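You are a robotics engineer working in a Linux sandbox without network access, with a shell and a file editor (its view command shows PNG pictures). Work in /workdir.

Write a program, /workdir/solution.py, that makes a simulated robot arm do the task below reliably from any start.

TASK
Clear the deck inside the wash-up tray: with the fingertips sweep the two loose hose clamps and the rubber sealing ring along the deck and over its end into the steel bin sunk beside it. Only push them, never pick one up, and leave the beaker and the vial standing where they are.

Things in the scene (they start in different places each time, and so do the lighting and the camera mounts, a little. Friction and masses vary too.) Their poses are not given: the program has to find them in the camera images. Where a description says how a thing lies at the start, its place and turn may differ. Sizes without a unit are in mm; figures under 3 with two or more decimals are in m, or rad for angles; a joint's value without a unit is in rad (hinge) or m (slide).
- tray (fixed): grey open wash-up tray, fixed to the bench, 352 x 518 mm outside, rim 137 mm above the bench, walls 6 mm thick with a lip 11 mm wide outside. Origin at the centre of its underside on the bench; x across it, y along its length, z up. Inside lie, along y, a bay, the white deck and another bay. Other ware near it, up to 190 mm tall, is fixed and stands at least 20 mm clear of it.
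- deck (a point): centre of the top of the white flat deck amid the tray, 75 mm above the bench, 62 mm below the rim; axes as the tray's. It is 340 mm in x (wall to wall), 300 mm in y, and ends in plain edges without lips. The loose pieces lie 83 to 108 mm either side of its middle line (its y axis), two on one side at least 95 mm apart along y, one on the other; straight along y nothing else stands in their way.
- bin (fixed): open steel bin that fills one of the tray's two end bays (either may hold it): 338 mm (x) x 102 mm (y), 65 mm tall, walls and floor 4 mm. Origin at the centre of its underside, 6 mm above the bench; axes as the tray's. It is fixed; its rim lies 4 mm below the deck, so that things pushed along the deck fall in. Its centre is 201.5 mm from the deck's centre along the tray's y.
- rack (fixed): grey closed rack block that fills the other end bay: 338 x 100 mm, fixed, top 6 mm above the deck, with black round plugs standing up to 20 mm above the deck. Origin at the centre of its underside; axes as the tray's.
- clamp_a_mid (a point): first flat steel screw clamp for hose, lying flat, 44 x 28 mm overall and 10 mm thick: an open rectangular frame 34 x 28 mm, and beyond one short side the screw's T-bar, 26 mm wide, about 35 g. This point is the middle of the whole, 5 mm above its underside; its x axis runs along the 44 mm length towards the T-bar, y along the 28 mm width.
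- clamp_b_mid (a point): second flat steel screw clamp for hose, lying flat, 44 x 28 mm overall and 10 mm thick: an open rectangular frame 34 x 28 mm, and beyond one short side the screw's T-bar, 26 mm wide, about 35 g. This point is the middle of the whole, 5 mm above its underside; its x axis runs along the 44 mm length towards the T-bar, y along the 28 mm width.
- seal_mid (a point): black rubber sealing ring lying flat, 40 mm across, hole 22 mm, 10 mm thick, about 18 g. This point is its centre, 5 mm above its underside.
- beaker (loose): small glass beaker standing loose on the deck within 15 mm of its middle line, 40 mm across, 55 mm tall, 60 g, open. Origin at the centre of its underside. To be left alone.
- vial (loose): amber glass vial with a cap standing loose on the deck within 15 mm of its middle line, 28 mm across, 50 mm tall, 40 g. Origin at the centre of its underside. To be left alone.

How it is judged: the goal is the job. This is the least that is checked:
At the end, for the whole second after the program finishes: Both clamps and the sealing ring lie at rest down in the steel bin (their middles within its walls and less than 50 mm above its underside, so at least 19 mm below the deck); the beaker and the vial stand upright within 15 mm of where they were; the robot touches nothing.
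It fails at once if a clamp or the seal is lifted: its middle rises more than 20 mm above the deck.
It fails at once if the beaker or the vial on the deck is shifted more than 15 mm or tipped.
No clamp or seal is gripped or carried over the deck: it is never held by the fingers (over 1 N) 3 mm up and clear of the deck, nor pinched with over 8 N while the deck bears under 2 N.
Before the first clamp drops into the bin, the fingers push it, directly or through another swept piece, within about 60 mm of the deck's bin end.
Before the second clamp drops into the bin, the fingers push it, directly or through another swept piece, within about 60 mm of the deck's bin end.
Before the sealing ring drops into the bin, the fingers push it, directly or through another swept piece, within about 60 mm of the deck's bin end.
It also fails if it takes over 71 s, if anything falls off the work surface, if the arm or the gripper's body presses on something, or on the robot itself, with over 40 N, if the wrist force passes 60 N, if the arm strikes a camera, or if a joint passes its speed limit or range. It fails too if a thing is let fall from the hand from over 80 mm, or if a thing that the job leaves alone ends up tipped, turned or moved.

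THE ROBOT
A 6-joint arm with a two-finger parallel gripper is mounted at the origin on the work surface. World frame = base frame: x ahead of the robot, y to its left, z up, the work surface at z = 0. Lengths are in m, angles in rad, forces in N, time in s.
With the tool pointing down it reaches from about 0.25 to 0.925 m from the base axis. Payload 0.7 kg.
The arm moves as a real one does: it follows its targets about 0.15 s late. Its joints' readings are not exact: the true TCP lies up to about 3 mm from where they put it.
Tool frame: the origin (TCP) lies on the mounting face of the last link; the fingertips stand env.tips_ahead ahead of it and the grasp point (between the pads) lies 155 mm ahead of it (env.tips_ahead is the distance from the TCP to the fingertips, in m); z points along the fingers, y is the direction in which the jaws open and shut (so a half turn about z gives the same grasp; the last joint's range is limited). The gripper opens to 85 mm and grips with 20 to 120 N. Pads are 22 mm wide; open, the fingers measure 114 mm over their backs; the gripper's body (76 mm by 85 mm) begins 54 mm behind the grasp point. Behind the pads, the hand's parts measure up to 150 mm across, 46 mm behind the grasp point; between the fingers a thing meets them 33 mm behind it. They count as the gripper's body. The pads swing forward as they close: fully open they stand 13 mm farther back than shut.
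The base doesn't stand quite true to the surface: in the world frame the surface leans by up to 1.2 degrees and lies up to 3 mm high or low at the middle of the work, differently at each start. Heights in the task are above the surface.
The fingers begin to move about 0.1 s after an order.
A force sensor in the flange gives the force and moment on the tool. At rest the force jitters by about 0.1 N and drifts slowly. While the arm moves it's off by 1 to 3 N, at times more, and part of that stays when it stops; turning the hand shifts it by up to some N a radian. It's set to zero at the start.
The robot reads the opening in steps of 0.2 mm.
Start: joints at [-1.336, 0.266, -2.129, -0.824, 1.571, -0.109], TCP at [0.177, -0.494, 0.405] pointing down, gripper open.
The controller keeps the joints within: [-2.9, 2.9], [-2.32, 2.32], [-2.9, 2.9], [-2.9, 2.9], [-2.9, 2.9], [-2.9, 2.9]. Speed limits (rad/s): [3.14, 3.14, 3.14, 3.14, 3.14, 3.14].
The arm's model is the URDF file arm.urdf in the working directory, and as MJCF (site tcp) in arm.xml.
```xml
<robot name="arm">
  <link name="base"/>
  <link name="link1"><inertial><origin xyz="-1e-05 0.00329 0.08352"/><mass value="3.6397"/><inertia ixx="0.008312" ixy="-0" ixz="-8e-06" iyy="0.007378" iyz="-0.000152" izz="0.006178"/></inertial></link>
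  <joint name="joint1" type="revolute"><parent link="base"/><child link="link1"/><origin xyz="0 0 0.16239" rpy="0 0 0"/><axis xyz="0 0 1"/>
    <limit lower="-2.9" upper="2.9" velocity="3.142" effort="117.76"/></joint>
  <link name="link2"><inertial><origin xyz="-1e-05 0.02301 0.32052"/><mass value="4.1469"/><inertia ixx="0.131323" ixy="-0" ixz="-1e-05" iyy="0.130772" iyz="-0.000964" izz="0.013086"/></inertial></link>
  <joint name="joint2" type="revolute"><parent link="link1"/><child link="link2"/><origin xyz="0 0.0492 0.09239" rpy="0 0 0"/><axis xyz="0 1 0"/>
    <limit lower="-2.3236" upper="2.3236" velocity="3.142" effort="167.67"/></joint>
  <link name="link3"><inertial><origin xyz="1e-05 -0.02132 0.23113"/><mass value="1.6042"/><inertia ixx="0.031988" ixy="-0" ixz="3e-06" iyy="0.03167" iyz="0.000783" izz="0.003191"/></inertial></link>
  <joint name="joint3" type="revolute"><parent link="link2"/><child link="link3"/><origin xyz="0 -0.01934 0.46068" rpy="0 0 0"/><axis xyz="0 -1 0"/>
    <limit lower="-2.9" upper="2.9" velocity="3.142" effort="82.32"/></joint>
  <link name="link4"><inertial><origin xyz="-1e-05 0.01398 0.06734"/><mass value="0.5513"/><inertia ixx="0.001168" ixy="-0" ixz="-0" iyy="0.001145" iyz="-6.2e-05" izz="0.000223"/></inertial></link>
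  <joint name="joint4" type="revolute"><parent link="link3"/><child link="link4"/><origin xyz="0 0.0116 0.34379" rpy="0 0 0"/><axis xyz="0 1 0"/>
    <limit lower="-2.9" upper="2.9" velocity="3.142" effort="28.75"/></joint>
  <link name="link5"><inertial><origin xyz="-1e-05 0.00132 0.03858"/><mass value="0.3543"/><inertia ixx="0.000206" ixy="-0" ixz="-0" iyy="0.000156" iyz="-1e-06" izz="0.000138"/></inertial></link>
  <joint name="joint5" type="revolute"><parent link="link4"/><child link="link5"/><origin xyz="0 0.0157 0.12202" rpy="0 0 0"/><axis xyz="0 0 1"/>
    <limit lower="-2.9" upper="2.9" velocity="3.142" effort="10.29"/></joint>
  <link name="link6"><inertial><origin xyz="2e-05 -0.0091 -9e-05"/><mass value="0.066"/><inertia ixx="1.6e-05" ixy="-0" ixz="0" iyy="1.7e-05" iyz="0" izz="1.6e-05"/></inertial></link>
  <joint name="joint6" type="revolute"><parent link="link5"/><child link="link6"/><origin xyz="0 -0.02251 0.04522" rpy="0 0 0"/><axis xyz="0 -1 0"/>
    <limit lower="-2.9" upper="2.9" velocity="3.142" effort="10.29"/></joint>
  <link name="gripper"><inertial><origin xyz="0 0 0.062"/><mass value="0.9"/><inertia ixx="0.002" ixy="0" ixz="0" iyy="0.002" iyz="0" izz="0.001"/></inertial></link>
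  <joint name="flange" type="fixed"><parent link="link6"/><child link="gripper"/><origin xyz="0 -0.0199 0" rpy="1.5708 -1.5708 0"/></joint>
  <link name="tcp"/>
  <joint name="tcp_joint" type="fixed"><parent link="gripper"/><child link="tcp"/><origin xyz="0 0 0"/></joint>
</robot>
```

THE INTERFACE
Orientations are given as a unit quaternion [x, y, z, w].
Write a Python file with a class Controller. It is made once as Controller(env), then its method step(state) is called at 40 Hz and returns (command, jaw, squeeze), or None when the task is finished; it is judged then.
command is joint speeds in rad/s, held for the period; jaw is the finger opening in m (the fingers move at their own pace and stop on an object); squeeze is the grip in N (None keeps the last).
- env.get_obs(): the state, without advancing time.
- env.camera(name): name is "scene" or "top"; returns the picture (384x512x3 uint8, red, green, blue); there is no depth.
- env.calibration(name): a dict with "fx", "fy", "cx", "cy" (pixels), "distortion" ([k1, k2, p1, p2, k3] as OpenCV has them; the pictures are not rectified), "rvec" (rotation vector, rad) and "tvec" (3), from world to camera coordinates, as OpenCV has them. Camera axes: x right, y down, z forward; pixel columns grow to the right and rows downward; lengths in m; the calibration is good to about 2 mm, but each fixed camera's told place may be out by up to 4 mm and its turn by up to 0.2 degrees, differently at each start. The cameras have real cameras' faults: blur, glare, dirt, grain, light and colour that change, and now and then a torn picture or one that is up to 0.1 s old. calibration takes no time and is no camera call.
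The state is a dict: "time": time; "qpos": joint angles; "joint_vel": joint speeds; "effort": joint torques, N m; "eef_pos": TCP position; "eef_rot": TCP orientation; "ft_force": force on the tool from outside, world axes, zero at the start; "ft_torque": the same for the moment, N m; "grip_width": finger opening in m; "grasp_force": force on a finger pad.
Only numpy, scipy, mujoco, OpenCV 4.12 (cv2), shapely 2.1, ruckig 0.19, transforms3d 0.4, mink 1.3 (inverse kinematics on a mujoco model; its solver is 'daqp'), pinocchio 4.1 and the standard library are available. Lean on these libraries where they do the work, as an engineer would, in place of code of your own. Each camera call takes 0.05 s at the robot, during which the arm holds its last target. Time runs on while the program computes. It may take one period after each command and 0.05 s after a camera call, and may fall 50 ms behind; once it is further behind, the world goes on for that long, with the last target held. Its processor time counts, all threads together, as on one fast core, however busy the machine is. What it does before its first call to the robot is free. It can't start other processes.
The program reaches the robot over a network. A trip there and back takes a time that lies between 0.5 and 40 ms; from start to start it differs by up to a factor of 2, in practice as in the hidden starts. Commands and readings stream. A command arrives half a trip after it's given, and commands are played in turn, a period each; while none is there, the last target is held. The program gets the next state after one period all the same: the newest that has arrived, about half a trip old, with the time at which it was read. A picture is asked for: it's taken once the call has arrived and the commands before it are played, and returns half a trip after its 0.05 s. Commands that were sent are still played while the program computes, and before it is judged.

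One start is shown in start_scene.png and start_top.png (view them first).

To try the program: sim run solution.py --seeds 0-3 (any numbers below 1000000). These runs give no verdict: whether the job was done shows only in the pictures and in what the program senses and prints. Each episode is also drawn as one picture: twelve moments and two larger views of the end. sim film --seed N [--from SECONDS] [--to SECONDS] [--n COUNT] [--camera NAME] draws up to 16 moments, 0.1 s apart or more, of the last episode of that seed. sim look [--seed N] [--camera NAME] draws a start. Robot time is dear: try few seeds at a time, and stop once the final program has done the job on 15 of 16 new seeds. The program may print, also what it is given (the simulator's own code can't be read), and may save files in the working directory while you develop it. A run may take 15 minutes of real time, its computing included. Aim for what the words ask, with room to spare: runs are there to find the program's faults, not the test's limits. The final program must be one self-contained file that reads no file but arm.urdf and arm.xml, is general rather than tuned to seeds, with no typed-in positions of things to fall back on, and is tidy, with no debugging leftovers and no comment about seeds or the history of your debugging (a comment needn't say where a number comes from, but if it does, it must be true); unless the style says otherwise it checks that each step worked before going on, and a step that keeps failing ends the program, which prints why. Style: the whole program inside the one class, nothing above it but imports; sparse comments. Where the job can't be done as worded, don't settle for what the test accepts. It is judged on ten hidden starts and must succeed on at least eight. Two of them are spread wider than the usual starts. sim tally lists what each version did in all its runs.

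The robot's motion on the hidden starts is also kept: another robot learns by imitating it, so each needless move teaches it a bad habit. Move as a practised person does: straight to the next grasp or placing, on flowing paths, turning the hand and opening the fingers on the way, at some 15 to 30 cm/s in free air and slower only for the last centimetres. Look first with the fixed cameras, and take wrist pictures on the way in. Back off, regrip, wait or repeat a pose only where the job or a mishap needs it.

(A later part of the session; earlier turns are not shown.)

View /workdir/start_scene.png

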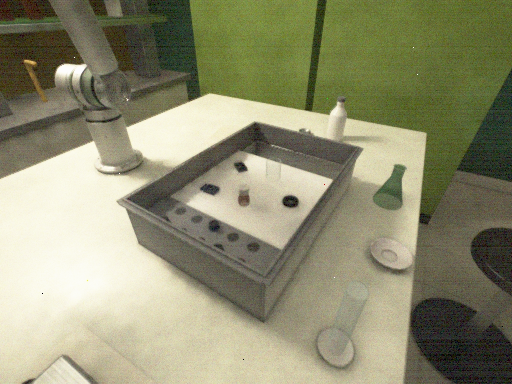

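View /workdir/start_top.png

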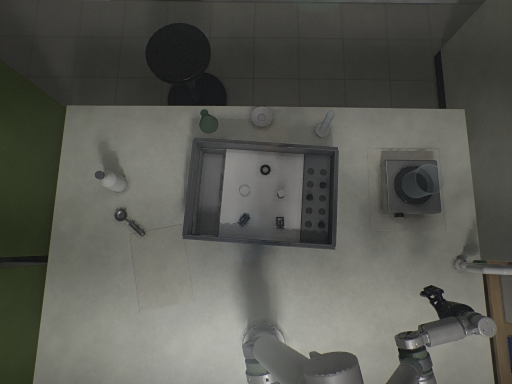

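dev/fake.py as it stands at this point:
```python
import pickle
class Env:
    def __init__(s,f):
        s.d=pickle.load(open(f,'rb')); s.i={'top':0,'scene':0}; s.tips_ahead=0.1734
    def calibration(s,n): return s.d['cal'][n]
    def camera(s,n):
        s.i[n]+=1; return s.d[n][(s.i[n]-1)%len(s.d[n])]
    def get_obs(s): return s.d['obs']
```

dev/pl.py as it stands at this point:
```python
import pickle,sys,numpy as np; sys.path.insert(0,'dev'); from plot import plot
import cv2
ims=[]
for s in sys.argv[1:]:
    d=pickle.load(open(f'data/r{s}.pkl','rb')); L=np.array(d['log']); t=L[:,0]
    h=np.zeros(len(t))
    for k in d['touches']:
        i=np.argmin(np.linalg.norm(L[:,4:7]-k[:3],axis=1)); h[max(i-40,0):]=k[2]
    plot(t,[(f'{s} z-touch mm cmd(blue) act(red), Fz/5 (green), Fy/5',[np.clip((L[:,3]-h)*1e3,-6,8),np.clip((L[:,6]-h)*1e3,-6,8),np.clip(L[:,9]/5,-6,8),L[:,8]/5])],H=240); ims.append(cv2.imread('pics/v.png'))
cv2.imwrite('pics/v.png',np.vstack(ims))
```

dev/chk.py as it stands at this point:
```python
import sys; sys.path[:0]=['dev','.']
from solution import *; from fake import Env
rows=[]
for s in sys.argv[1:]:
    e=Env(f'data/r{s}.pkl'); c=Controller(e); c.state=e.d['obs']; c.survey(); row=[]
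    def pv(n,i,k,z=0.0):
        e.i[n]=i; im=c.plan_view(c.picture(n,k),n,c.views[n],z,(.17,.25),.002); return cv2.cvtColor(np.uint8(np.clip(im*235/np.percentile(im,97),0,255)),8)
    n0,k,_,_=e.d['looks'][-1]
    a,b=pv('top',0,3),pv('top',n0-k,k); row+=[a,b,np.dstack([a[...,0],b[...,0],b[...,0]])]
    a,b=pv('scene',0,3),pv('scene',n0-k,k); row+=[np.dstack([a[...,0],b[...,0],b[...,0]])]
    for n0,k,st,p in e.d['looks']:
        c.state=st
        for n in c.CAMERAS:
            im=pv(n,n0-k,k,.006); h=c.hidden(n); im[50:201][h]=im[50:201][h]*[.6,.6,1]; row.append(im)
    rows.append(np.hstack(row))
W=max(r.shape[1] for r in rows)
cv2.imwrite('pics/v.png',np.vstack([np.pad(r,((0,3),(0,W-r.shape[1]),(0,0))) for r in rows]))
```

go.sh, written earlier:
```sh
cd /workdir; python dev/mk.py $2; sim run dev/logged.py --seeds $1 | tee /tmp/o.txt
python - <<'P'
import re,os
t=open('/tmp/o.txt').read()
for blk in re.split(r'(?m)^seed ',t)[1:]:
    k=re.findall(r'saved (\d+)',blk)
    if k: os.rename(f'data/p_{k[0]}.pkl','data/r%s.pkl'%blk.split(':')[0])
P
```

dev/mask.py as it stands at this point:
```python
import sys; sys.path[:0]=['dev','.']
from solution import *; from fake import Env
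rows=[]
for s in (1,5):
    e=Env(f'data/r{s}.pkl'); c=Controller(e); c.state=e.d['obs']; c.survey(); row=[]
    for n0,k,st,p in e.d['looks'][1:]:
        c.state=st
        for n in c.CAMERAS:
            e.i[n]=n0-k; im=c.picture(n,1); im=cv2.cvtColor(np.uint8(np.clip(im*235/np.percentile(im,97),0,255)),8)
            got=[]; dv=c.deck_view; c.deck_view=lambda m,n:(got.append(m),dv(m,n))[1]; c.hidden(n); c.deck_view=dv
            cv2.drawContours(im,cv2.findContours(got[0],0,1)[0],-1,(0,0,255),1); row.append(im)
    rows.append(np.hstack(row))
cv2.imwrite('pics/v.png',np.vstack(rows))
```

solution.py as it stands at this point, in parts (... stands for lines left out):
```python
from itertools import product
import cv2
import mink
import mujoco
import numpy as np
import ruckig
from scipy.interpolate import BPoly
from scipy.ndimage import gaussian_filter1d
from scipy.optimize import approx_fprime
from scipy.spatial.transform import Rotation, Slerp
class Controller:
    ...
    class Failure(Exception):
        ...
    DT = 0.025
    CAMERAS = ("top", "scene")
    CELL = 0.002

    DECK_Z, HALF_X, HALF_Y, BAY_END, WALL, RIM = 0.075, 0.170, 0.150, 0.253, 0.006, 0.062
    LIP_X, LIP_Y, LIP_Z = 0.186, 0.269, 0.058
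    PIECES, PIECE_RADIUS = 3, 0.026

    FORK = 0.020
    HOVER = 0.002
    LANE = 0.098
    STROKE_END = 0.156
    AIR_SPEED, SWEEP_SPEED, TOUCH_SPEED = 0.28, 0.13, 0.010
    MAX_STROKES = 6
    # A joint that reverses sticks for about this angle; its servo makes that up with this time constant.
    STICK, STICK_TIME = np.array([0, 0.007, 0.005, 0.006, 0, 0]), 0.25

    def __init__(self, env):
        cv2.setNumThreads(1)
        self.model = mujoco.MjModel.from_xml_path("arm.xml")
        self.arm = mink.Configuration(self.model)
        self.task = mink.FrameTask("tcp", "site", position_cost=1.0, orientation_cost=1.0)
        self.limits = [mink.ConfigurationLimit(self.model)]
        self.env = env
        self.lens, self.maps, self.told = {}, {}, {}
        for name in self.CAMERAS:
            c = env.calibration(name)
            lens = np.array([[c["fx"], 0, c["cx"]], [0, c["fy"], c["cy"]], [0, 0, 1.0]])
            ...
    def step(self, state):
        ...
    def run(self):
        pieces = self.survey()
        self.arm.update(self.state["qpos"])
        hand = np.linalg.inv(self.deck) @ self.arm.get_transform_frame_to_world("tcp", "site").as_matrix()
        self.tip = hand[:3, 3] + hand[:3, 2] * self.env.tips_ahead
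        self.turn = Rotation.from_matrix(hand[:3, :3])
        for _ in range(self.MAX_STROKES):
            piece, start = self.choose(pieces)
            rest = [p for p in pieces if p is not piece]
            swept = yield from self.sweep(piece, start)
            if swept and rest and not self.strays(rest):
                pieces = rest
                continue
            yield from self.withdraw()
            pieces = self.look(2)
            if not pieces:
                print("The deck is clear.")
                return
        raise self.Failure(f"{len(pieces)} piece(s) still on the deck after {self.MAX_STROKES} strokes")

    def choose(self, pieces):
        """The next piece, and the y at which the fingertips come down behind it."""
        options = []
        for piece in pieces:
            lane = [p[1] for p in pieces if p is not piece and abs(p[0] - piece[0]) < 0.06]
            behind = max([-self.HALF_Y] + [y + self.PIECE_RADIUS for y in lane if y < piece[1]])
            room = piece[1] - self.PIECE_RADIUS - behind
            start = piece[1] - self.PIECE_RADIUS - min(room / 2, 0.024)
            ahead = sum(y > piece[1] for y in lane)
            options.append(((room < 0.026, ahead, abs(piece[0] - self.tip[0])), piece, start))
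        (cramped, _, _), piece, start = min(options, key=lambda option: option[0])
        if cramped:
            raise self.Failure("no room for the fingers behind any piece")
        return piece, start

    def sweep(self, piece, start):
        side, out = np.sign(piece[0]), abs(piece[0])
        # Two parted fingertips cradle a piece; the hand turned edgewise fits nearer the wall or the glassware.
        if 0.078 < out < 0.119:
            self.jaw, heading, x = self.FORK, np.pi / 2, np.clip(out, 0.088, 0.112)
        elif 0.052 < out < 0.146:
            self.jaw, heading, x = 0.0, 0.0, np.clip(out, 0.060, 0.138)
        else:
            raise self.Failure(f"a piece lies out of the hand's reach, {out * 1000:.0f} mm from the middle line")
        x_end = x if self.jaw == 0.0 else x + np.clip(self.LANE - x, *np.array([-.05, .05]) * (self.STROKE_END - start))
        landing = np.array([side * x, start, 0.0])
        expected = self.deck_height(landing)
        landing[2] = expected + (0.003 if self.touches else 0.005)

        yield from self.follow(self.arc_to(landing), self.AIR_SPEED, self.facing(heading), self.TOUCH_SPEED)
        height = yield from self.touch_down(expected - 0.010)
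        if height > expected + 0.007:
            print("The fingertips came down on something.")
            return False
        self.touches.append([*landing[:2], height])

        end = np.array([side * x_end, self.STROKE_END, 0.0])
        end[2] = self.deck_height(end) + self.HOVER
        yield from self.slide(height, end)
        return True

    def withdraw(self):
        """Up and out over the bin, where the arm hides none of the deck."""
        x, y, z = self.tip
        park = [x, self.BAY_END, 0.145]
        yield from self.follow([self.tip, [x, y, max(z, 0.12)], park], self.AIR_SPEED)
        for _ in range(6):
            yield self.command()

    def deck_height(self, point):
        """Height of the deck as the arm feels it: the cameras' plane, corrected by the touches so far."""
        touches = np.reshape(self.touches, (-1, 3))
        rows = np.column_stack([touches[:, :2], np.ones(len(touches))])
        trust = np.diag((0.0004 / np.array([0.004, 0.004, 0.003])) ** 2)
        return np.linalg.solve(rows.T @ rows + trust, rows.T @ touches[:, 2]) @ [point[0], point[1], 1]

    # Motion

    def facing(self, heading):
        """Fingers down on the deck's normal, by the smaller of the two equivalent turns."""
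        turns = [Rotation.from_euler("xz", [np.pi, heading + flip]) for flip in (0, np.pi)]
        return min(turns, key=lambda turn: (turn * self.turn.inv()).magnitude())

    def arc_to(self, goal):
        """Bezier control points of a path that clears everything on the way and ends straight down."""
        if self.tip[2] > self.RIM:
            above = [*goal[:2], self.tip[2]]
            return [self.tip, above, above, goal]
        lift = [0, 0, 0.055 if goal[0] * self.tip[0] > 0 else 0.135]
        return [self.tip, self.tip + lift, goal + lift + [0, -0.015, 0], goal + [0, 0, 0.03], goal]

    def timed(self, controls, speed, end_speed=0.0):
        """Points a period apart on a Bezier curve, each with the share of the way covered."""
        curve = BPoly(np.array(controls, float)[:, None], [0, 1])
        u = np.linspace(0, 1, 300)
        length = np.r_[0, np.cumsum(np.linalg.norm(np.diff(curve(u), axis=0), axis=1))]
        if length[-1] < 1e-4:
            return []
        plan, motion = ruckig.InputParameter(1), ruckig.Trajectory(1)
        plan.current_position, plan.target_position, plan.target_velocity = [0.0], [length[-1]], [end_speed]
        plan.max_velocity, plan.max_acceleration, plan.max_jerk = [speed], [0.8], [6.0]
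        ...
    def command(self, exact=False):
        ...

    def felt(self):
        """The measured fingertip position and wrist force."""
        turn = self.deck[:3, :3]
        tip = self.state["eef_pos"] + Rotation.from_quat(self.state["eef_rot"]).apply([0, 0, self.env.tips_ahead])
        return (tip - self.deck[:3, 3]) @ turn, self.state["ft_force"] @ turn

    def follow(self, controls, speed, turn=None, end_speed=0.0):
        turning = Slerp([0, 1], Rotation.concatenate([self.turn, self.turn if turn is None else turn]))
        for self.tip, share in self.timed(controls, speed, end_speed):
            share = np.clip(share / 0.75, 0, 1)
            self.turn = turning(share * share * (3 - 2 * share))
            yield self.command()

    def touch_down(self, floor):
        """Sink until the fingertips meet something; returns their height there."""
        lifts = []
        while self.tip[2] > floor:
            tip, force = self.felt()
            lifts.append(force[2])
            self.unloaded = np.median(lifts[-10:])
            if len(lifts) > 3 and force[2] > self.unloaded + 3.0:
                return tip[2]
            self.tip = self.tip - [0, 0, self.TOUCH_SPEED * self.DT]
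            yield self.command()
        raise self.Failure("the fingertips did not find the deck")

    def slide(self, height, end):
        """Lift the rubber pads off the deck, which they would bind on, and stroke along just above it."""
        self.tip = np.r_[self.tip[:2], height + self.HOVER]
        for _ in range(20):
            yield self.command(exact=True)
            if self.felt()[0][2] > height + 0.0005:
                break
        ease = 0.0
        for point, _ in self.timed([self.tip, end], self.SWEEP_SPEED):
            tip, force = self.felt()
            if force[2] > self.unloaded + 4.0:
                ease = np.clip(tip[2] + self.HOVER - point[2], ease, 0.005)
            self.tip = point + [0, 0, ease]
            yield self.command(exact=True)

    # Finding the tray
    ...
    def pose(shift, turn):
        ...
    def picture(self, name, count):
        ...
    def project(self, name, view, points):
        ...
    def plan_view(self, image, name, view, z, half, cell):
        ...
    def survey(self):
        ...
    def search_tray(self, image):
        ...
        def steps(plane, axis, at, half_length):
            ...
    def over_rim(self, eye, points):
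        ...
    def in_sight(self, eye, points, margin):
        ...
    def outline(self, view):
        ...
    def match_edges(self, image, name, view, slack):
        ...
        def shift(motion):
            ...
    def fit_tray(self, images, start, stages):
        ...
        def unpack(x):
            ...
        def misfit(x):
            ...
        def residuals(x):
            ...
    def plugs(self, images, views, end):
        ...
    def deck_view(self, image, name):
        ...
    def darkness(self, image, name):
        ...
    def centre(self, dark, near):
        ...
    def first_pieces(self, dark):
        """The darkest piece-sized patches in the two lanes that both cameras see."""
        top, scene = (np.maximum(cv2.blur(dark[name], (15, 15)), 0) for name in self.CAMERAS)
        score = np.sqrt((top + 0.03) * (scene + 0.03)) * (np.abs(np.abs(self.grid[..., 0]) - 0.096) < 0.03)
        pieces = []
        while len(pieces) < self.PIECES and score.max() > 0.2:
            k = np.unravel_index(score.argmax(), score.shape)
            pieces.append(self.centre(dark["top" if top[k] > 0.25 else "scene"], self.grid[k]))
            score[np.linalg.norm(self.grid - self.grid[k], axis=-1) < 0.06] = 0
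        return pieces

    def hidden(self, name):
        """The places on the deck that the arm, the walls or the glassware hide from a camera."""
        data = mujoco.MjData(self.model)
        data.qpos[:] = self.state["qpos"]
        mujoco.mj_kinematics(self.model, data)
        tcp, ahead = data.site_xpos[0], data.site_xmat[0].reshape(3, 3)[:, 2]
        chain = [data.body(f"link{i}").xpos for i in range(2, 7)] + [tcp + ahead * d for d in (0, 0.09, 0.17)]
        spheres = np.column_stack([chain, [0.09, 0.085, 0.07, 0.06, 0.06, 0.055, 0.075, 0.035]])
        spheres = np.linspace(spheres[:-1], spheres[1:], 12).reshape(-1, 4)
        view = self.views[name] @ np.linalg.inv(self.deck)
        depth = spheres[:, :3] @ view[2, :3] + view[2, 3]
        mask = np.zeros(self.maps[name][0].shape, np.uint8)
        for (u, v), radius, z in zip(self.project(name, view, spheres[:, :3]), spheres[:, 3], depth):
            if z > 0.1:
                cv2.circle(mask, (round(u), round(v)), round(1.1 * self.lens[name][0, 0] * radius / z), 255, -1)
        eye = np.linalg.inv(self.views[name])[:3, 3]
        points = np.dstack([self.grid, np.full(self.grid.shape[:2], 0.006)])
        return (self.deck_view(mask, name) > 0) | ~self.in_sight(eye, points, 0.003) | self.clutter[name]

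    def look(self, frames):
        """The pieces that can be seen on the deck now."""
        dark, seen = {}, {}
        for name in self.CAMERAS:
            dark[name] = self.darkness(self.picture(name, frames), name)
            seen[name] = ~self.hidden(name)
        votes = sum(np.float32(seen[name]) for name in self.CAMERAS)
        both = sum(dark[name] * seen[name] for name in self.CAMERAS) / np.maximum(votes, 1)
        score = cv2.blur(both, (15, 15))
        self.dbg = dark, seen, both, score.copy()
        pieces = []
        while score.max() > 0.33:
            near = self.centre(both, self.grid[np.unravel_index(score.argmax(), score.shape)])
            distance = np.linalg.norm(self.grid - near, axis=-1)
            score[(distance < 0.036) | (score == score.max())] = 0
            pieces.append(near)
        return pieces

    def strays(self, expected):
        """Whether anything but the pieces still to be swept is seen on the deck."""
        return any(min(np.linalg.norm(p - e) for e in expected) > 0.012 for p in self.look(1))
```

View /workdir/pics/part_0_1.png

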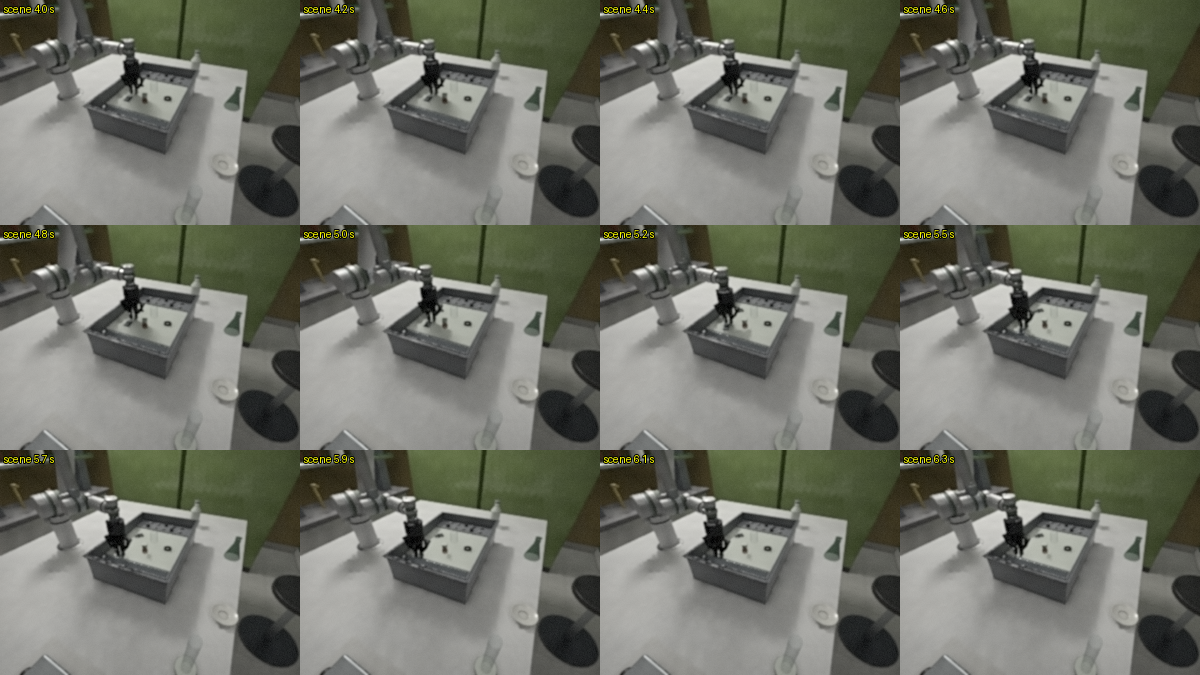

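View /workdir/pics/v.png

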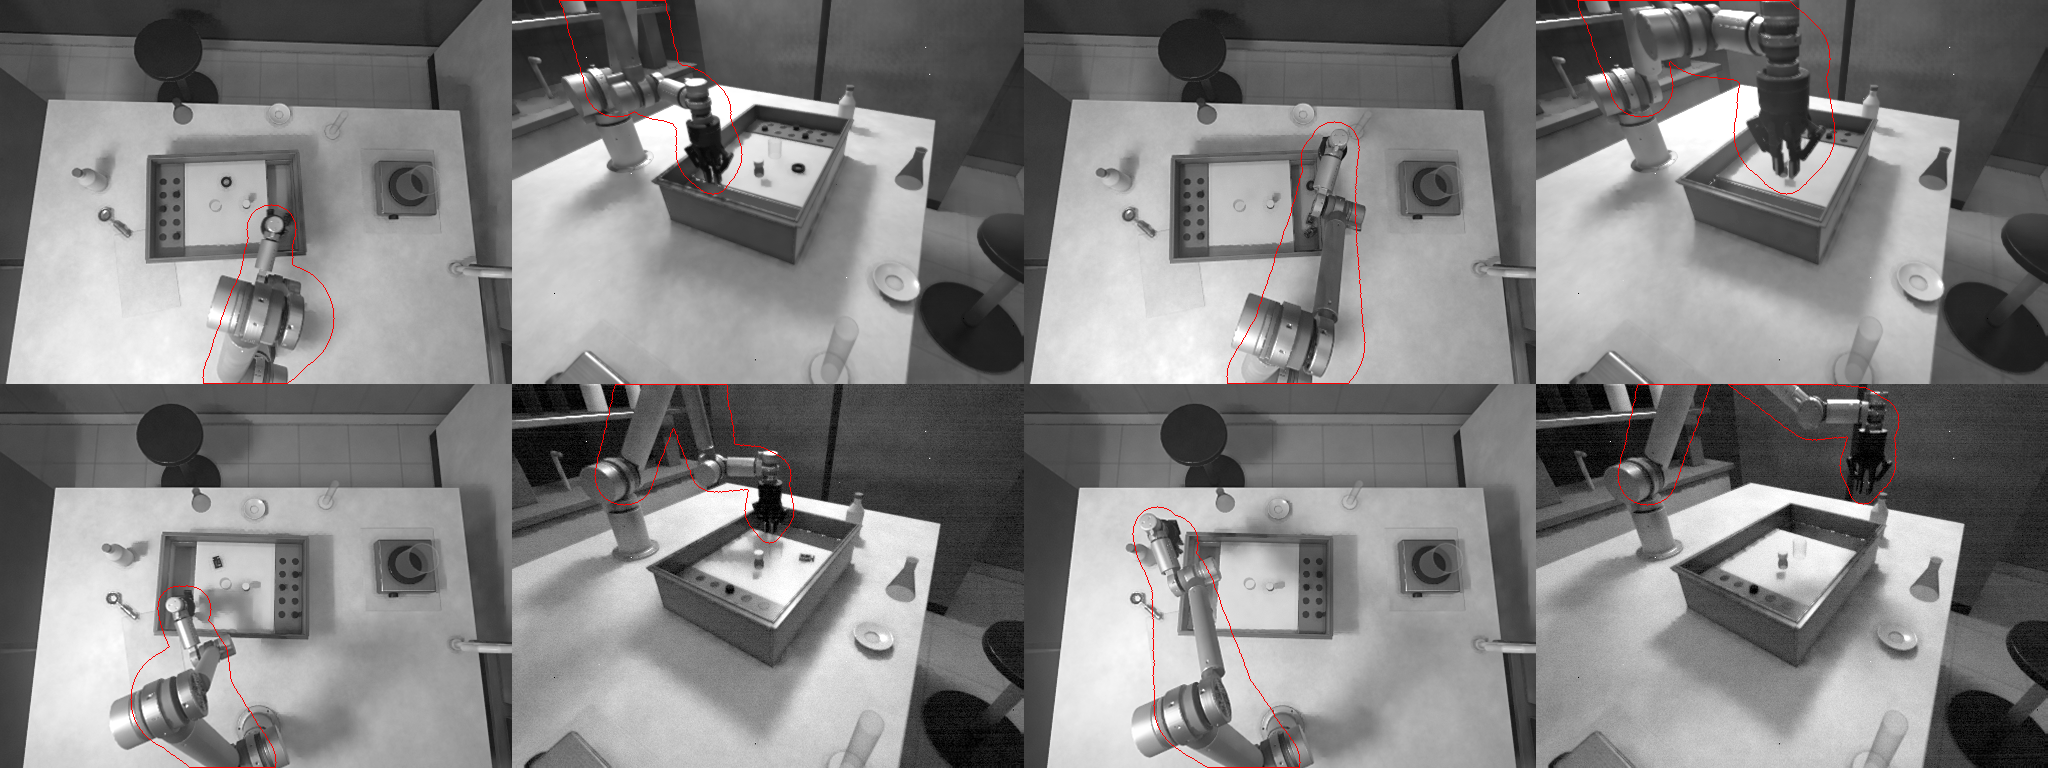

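```bash
cd /workdir; python - <<'E'
s=open('solution.py').read()
def rep(a,b):
    global s
    assert s.count(a)==1,(s.count(a),a); s=s.replace(a,b)
def block(a,b,new):
    global s
    i=s.index(a); j=s.index(b,i) if b else len(s); s=s[:i]+new+s[j:]
rep('''    STICK, STICK_TIME = np.array([0, 0.007, 0.005, 0.006, 0, 0]), 0.25
''','''    STICK, STICK_TIME = np.array([0, 0.007, 0.005, 0.006, 0, 0]), 0.25
    # The arm's outline as capsules: body, both ends in its frame, radius.
    CAPSULES = (("link2", (0, 0.03, 0), (0, 0.03, 0.46), 0.06), ("link3", (0, 0.09, 0), (0, -0.03, 0), 0.07),
                ("link3", (0, -0.025, 0), (0, -0.025, 0.34), 0.045), ("link4", (0, -0.06, 0), (0, 0.03, 0), 0.045),
                ("link4", (0, 0.016, 0), (0, 0.016, 0.17), 0.04), ("gripper", (0, 0, -0.05), (0, 0, 0.06), 0.055),
                ("gripper", (0, -0.04, 0.085), (0, 0.04, 0.085), 0.04), ("gripper", (0, 0, 0.1), (0, 0, 0.16), 0.042))
''')
rep('''    FORK = 0.020
    HOVER = 0.002
    LANE = 0.098
    STROKE_END = 0.156
''','''    FORK = 0.020  # finger gap that cradles a piece without letting it through
    HOVER = 0.002
    LANE = 0.098  # midway between the glassware and the wall
    STROKE_END = 0.156
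    BUMP = 15.0
''')
rep('''        self.turn = Rotation.from_matrix(hand[:3, :3])
''','''        self.turn = Rotation.from_matrix(hand[:3, :3])
        self.near_side = np.sign(np.linalg.inv(self.deck)[0, 3])
''')
rep("self.look(2)","self.look(3)")
rep('''        """The next piece, and the y at which the fingertips come down behind it."""''','''        """The next piece (far lane first, front one first) and the y at which to come down behind it."""''')
rep("(room < 0.026, ahead, abs(piece[0] - self.tip[0]))","(room < 0.026, piece[0] * self.near_side > 0, ahead)")
block("    def sweep(self","    def deck_height",'''    def sweep(self, piece, start):
        """One stroke from behind the piece to past the deck's end; False if it was cut short."""
        side, out = np.sign(piece[0]), abs(piece[0])
        # The hand turned edgewise fits closer to the wall or the glassware, for a piece that has slipped there.
        if 0.078 < out < 0.119:
            self.jaw, heading, x = self.FORK, np.pi / 2, np.clip(out, 0.088, 0.112)
            veer = 0.05 * (self.STROKE_END - start)
        elif 0.052 < out < 0.146:
            self.jaw, heading, x = 0.0, 0.0, np.clip(out, 0.060, 0.138)
            veer = 0.0
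        else:
            raise self.Failure(f"a piece lies out of the hand's reach, {out * 1000:.0f} mm from the middle line")
        landing = np.array([side * x, start, 0.0])
        end = np.array([side * np.clip(self.LANE, x - veer, x + veer), self.STROKE_END, 0.0])
        expected = self.deck_height(landing)
        landing[2] = expected + (0.002 if self.touches else 0.005)

        turn = self.facing(heading)
        if not (yield from self.follow(self.arc_to(landing, turn), turn, self.TOUCH_SPEED)):
            return False
        height = yield from self.touch_down(expected - 0.015)
        if height > expected + 0.007:
            print("The fingertips came down on something.")
            return False
        self.touches.append([*landing[:2], height])
        end[2] = self.deck_height(end) + self.HOVER
        return (yield from self.slide(height, end))

    def withdraw(self):
        """Up and out beyond the bin, where the arm leaves the deck in view."""
        above = [*self.tip[:2], max(self.tip[2], 0.12)]
        park = [self.near_side * self.LANE, self.LIP_Y, 0.145]
        for self.tip, _ in self.timed([self.tip, above, above, park], self.AIR_SPEED):
            yield self.command()
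        for _ in range(6):
            yield self.command()

''')
block("    def facing(self","    def timed",'''    def facing(self, heading):
        """Fingers down on the deck's normal, by the half turn that is short and spares the last joint's range."""
        def cost(turn):
            swing = (turn * self.turn.inv()).as_rotvec()[2]
            return abs(swing) + 0.5 * abs(self.arm.q[5] - swing)

        return min((Rotation.from_euler("xz", [np.pi, heading + flip]) for flip in (0, np.pi)), key=cost)

    def arc_to(self, goal, turn):
        """Bezier control points of a path that clears everything on the way and ends straight down."""
        if self.tip[2] > self.RIM:
            above = [*goal[:2], self.tip[2]]
            return [self.tip, above, above, goal]
        same_lane = abs(goal[0] - self.tip[0]) < 0.03 and turn.approx_equal(self.turn, atol=0.01)
        lift = [0, 0, 0.055 if same_lane else 0.135]
        return [self.tip, self.tip + lift, goal + lift + [0, -0.015, 0], goal + [0, 0, 0.03], goal]

''')
block("    def follow(self","    def touch_down",'''    def bumped(self, force, limit):
        """On too much force, give up the rest of the move."""
        if np.linalg.norm(force) < limit:
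            return False
        print("The hand met something.")
        self.tip = self.felt()[0]
        return True

    def follow(self, controls, turn, end_speed):
        turning = Slerp([0, 1], Rotation.concatenate([self.turn, turn]))
        for self.tip, share in self.timed(controls, self.AIR_SPEED, end_speed):
            if self.bumped(self.felt()[1], self.BUMP):
                return False
            share = min(share / 0.75, 1.0)
            self.turn = turning(min(share * share * (3 - 2 * share), 1.0))
            yield self.command()
        return True

''')
rep("self.unloaded + 3.0","self.unloaded + 4.5")
rep('''            tip, force = self.felt()
            if force[2] > self.unloaded + 4.0:''','''            tip, force = self.felt()
            if self.bumped(force, 2 * self.BUMP):
                return False
            if force[2] > self.unloaded + 4.5:''')
rep('''            self.tip = point + [0, 0, ease]
            yield self.command(exact=True)
''','''            self.tip = point + [0, 0, ease]
            yield self.command(exact=True)
        return True
''')
rep('''self.centre(dark["top" if top[k] > 0.25 else "scene"], self.grid[k]))''','''self.centre(dark["top"] + dark["scene"] * (top[k] < 0.4), self.grid[k]))''')
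block("        data = mujoco.MjData","        view = self.views[name] @ np.linalg.inv(self.deck)",'''        spheres = []
        for link, *ends, radius in self.CAPSULES:
            body = self.arm.data.body(link)
            spheres += [(*p, radius) for p in body.xpos + np.linspace(*ends, 12) @ body.xmat.reshape(3, 3).T]
        spheres = np.array(spheres)
''')
rep("        self.dbg = dark, seen, both, score.copy()\n","")
block("    def strays(self",None,'''    def strays(self, expected):
        """Whether anything but the pieces still to be swept is on the deck; a second look must confirm it."""
        return all(any(min(np.linalg.norm(p - e) for e in expected) > 0.012 for p in self.look(1)) for _ in range(2))
''')
open('solution.py','w').write(s)
E
sed -i 's/c.state=st$/c.state=st; c.arm.update(st["qpos"])/' dev/chk.py dev/mask.py; python dev/mask.py
cat > dev/marg.py <<'E'
import sys; sys.path[:0]=['dev','.']
from solution import *; from fake import Env
for s in sys.argv[1:]:
    e=Env(f'data/r{s}.pkl'); c=Controller(e); c.state=e.d['obs']; P=c.survey(); o=[]
    for n0,k,st,p in e.d['looks']:
        c.arm.update(st['qpos']); dark,seen={},{}
        for n in c.CAMERAS:
            e.i[n]=n0-k; dark[n]=c.darkness(c.picture(n,k),n); seen[n]=~c.hidden(n)
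        votes=sum(np.float32(seen[n]) for n in c.CAMERAS); both=sum(dark[n]*seen[n] for n in c.CAMERAS)/np.maximum(votes,1); sc=cv2.blur(both,(15,15))
        m=np.ones(sc.shape,bool); pk=[]
        for q in p: w=np.linalg.norm(c.grid-q,axis=-1)<.04; pk.append(round(float(sc[w].max()),2)); m&=~w
        lane=(abs(c.grid[...,0])>.05)&(abs(c.grid[...,0])<.15)
        o.append('%s other %.2f unseen %.1f%%'%(pk,sc[m].max(),100*np.mean(votes[lane]==0)))
    print(s,' | '.join(o))
E
python dev/marg.py 0 1 2 3 5
```

View /workdir/pics/v.png

```text
0 [0.6, 0.52] other 0.09 unseen 7.0% | [0.54] other 0.13 unseen 7.2% | [] other 0.11 unseen 0.0%
1 [0.65, 0.58] other 0.08 unseen 9.4% | [0.65] other 0.08 unseen 9.0% | [] other 0.08 unseen 0.0%
2 [0.67, 0.62] other 0.09 unseen 8.0% | [0.61] other 0.09 unseen 7.9% | [] other 0.10 unseen 0.2%
3 [0.62, 0.56] other 0.06 unseen 7.7% | [0.56] other 0.06 unseen 7.7% | [] other 0.08 unseen 0.0%
5 [0.67, 0.59] other 0.20 unseen 6.2% | [0.59] other 0.20 unseen 6.2% | [] other 0.09 unseen 0.0%
```

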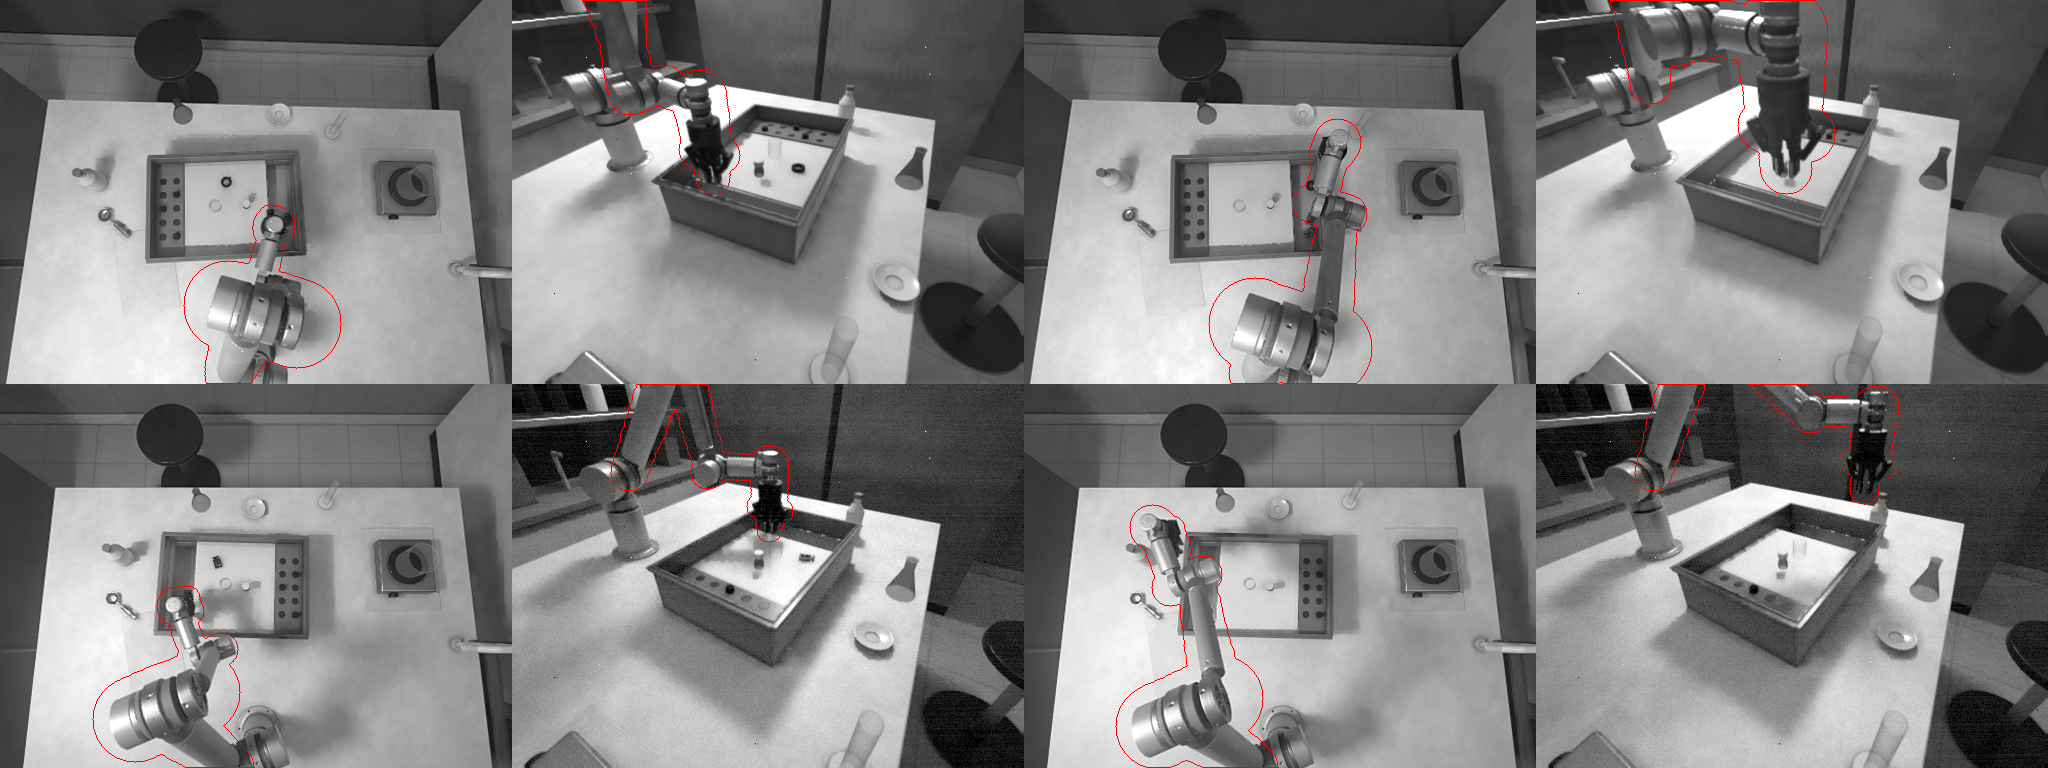

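```bash
cd /workdir; sed -i 's/score.max() > 0.33/score.max() > 0.28/' solution.py
cat > dev/slip.py <<'E'
    n=0
    def sweep(self,piece,start):
        self.n+=1
        if self.n==2:
            out=abs(piece[0]); piece=piece+[np.sign(piece[0])*(0.019 if out<0.097 else -0.019),0]; print('aiming off',piece)
        return super().sweep(piece,start)
E
bash dev/go.sh 9; bash dev/go.sh 11; bash dev/go.sh 6 dev/slip.py; bash dev/go.sh 8 dev/slip.py; python dev/marg.py 9 11 6 8; python dev/pl.py 9 11 6 8; cp pics/v.png pics/w.png; python dev/chk.py 9 11 6 8
```

View /workdir/pics/v.png

View /workdir/pics/w.png

```text
seed 9: ran (18.37 s, 0.24 s of it while the program computed)
  peaks (forces smoothed over 0.04 s; joint_speed as a share of its limit): {'wrist_N': 18.56, 'joint_speed': 0.28}
  printed:
    deck [592.8   8.7  74.2] yaw 2.1 tilt [0.57 0.39] pieces [[-89.0, 60.0], [103.0, 86.0], [-86.0, -52.0]]
    t 6.6 look [[-90.0, 59.0], [-86.0, -54.0]]
    t 10.6 look [[-87.0, -52.0]]
    t 16.7 look []
    The deck is clear.
    touches [[103.0, 36.5, -2.7], [-89.3, 9.9, -1.2], [-88.0, -102.2, -1.3]] saved 77379
seed 9 drawn, picture: /workdir/pics/film_21_9.png
1 run
seed 11: ran (18.16 s, 0.21 s of it while the program computed)
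  peaks (forces smoothed over 0.04 s; joint_speed as a share of its limit): {'wrist_N': 24.04, 'joint_speed': 0.37}
  printed:
    deck [ 517.  -100.2   72.6] yaw -3.7 tilt [-0.25  0.24] pieces [[89.0, 9.0], [-95.0, 81.0], [-100.0, -85.0]]
    t 6.3 look [[-95.0, 80.0], [-100.0, -85.0]]
    t 10.1 look [[-100.0, -85.0]]
    t 16.5 look []
    The deck is clear.
    touches [[88.6, -40.5, -1.0], [-95.0, 30.6, -0.9], [-99.8, -130.5, -0.7]] saved 247990
seed 11 drawn, picture: /workdir/pics/film_22_11.png
1 run
seed 6: ran (18.72 s, 0.22 s of it while the program computed)
  peaks (forces smoothed over 0.04 s; joint_speed as a share of its limit): {'wrist_N': 18.77, 'joint_speed': 0.31}
  printed:
    deck [563.6 -37.8  77.3] yaw -0.9 tilt [ 0.76 -0.15] pieces [[87.0, -57.0], [-85.0, -58.0], [-103.0, 84.0]]
    t 7.1 look [[-102.0, 83.0], [-84.0, -59.0]]
    aiming off [-0.0839103   0.08362791]
    t 10.8 look [[-84.0, -59.0]]
    t 17.0 look []
    The deck is clear.
    touches [[88.0, -106.7, -2.2], [-88.0, 33.6, -1.1], [-88.0, -108.2, -1.2]] saved 155515
seed 6 drawn, picture: /workdir/pics/film_23_6.png
1 run
seed 8: ran (18.47 s, 0.21 s of it while the program computed)
  peaks (forces smoothed over 0.04 s; joint_speed as a share of its limit): {'wrist_N': 19.4, 'joint_speed': 0.33}
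  printed:
    deck [561.4 -41.4  74.7] yaw 2.3 tilt [0.21 0.22] pieces [[-92.0, 74.0], [-103.0, -57.0], [87.0, -23.0]]
    t 6.9 look [[-92.0, 73.0], [-103.0, -56.0]]
    aiming off [-0.11107407  0.07441358]
    t 10.7 look [[-103.0, -56.0]]
    t 16.8 look []
    The deck is clear.
    touches [[88.0, -72.9, -2.0], [-111.1, 24.4, -0.2], [-102.6, -107.1, -0.7]] saved 54158
seed 8 drawn, picture: /workdir/pics/film_24_8.png
1 run
9 [0.67, 0.57] other 0.16 unseen 6.6% | [0.59] other 0.14 unseen 7.2% | [] other 0.17 unseen 0.0%
11 [0.77, 0.56] other 0.16 unseen 8.3% | [0.6] other 0.20 unseen 8.1% | [] other 0.14 unseen 0.0%
6 [0.67, 0.65] other 0.09 unseen 7.2% | [0.64] other 0.10 unseen 7.5% | [] other 0.11 unseen 0.0%
8 [0.71, 0.63] other 0.10 unseen 7.3% | [0.63] other 0.09 unseen 8.3% | [] other 0.07 unseen 0.0%
```

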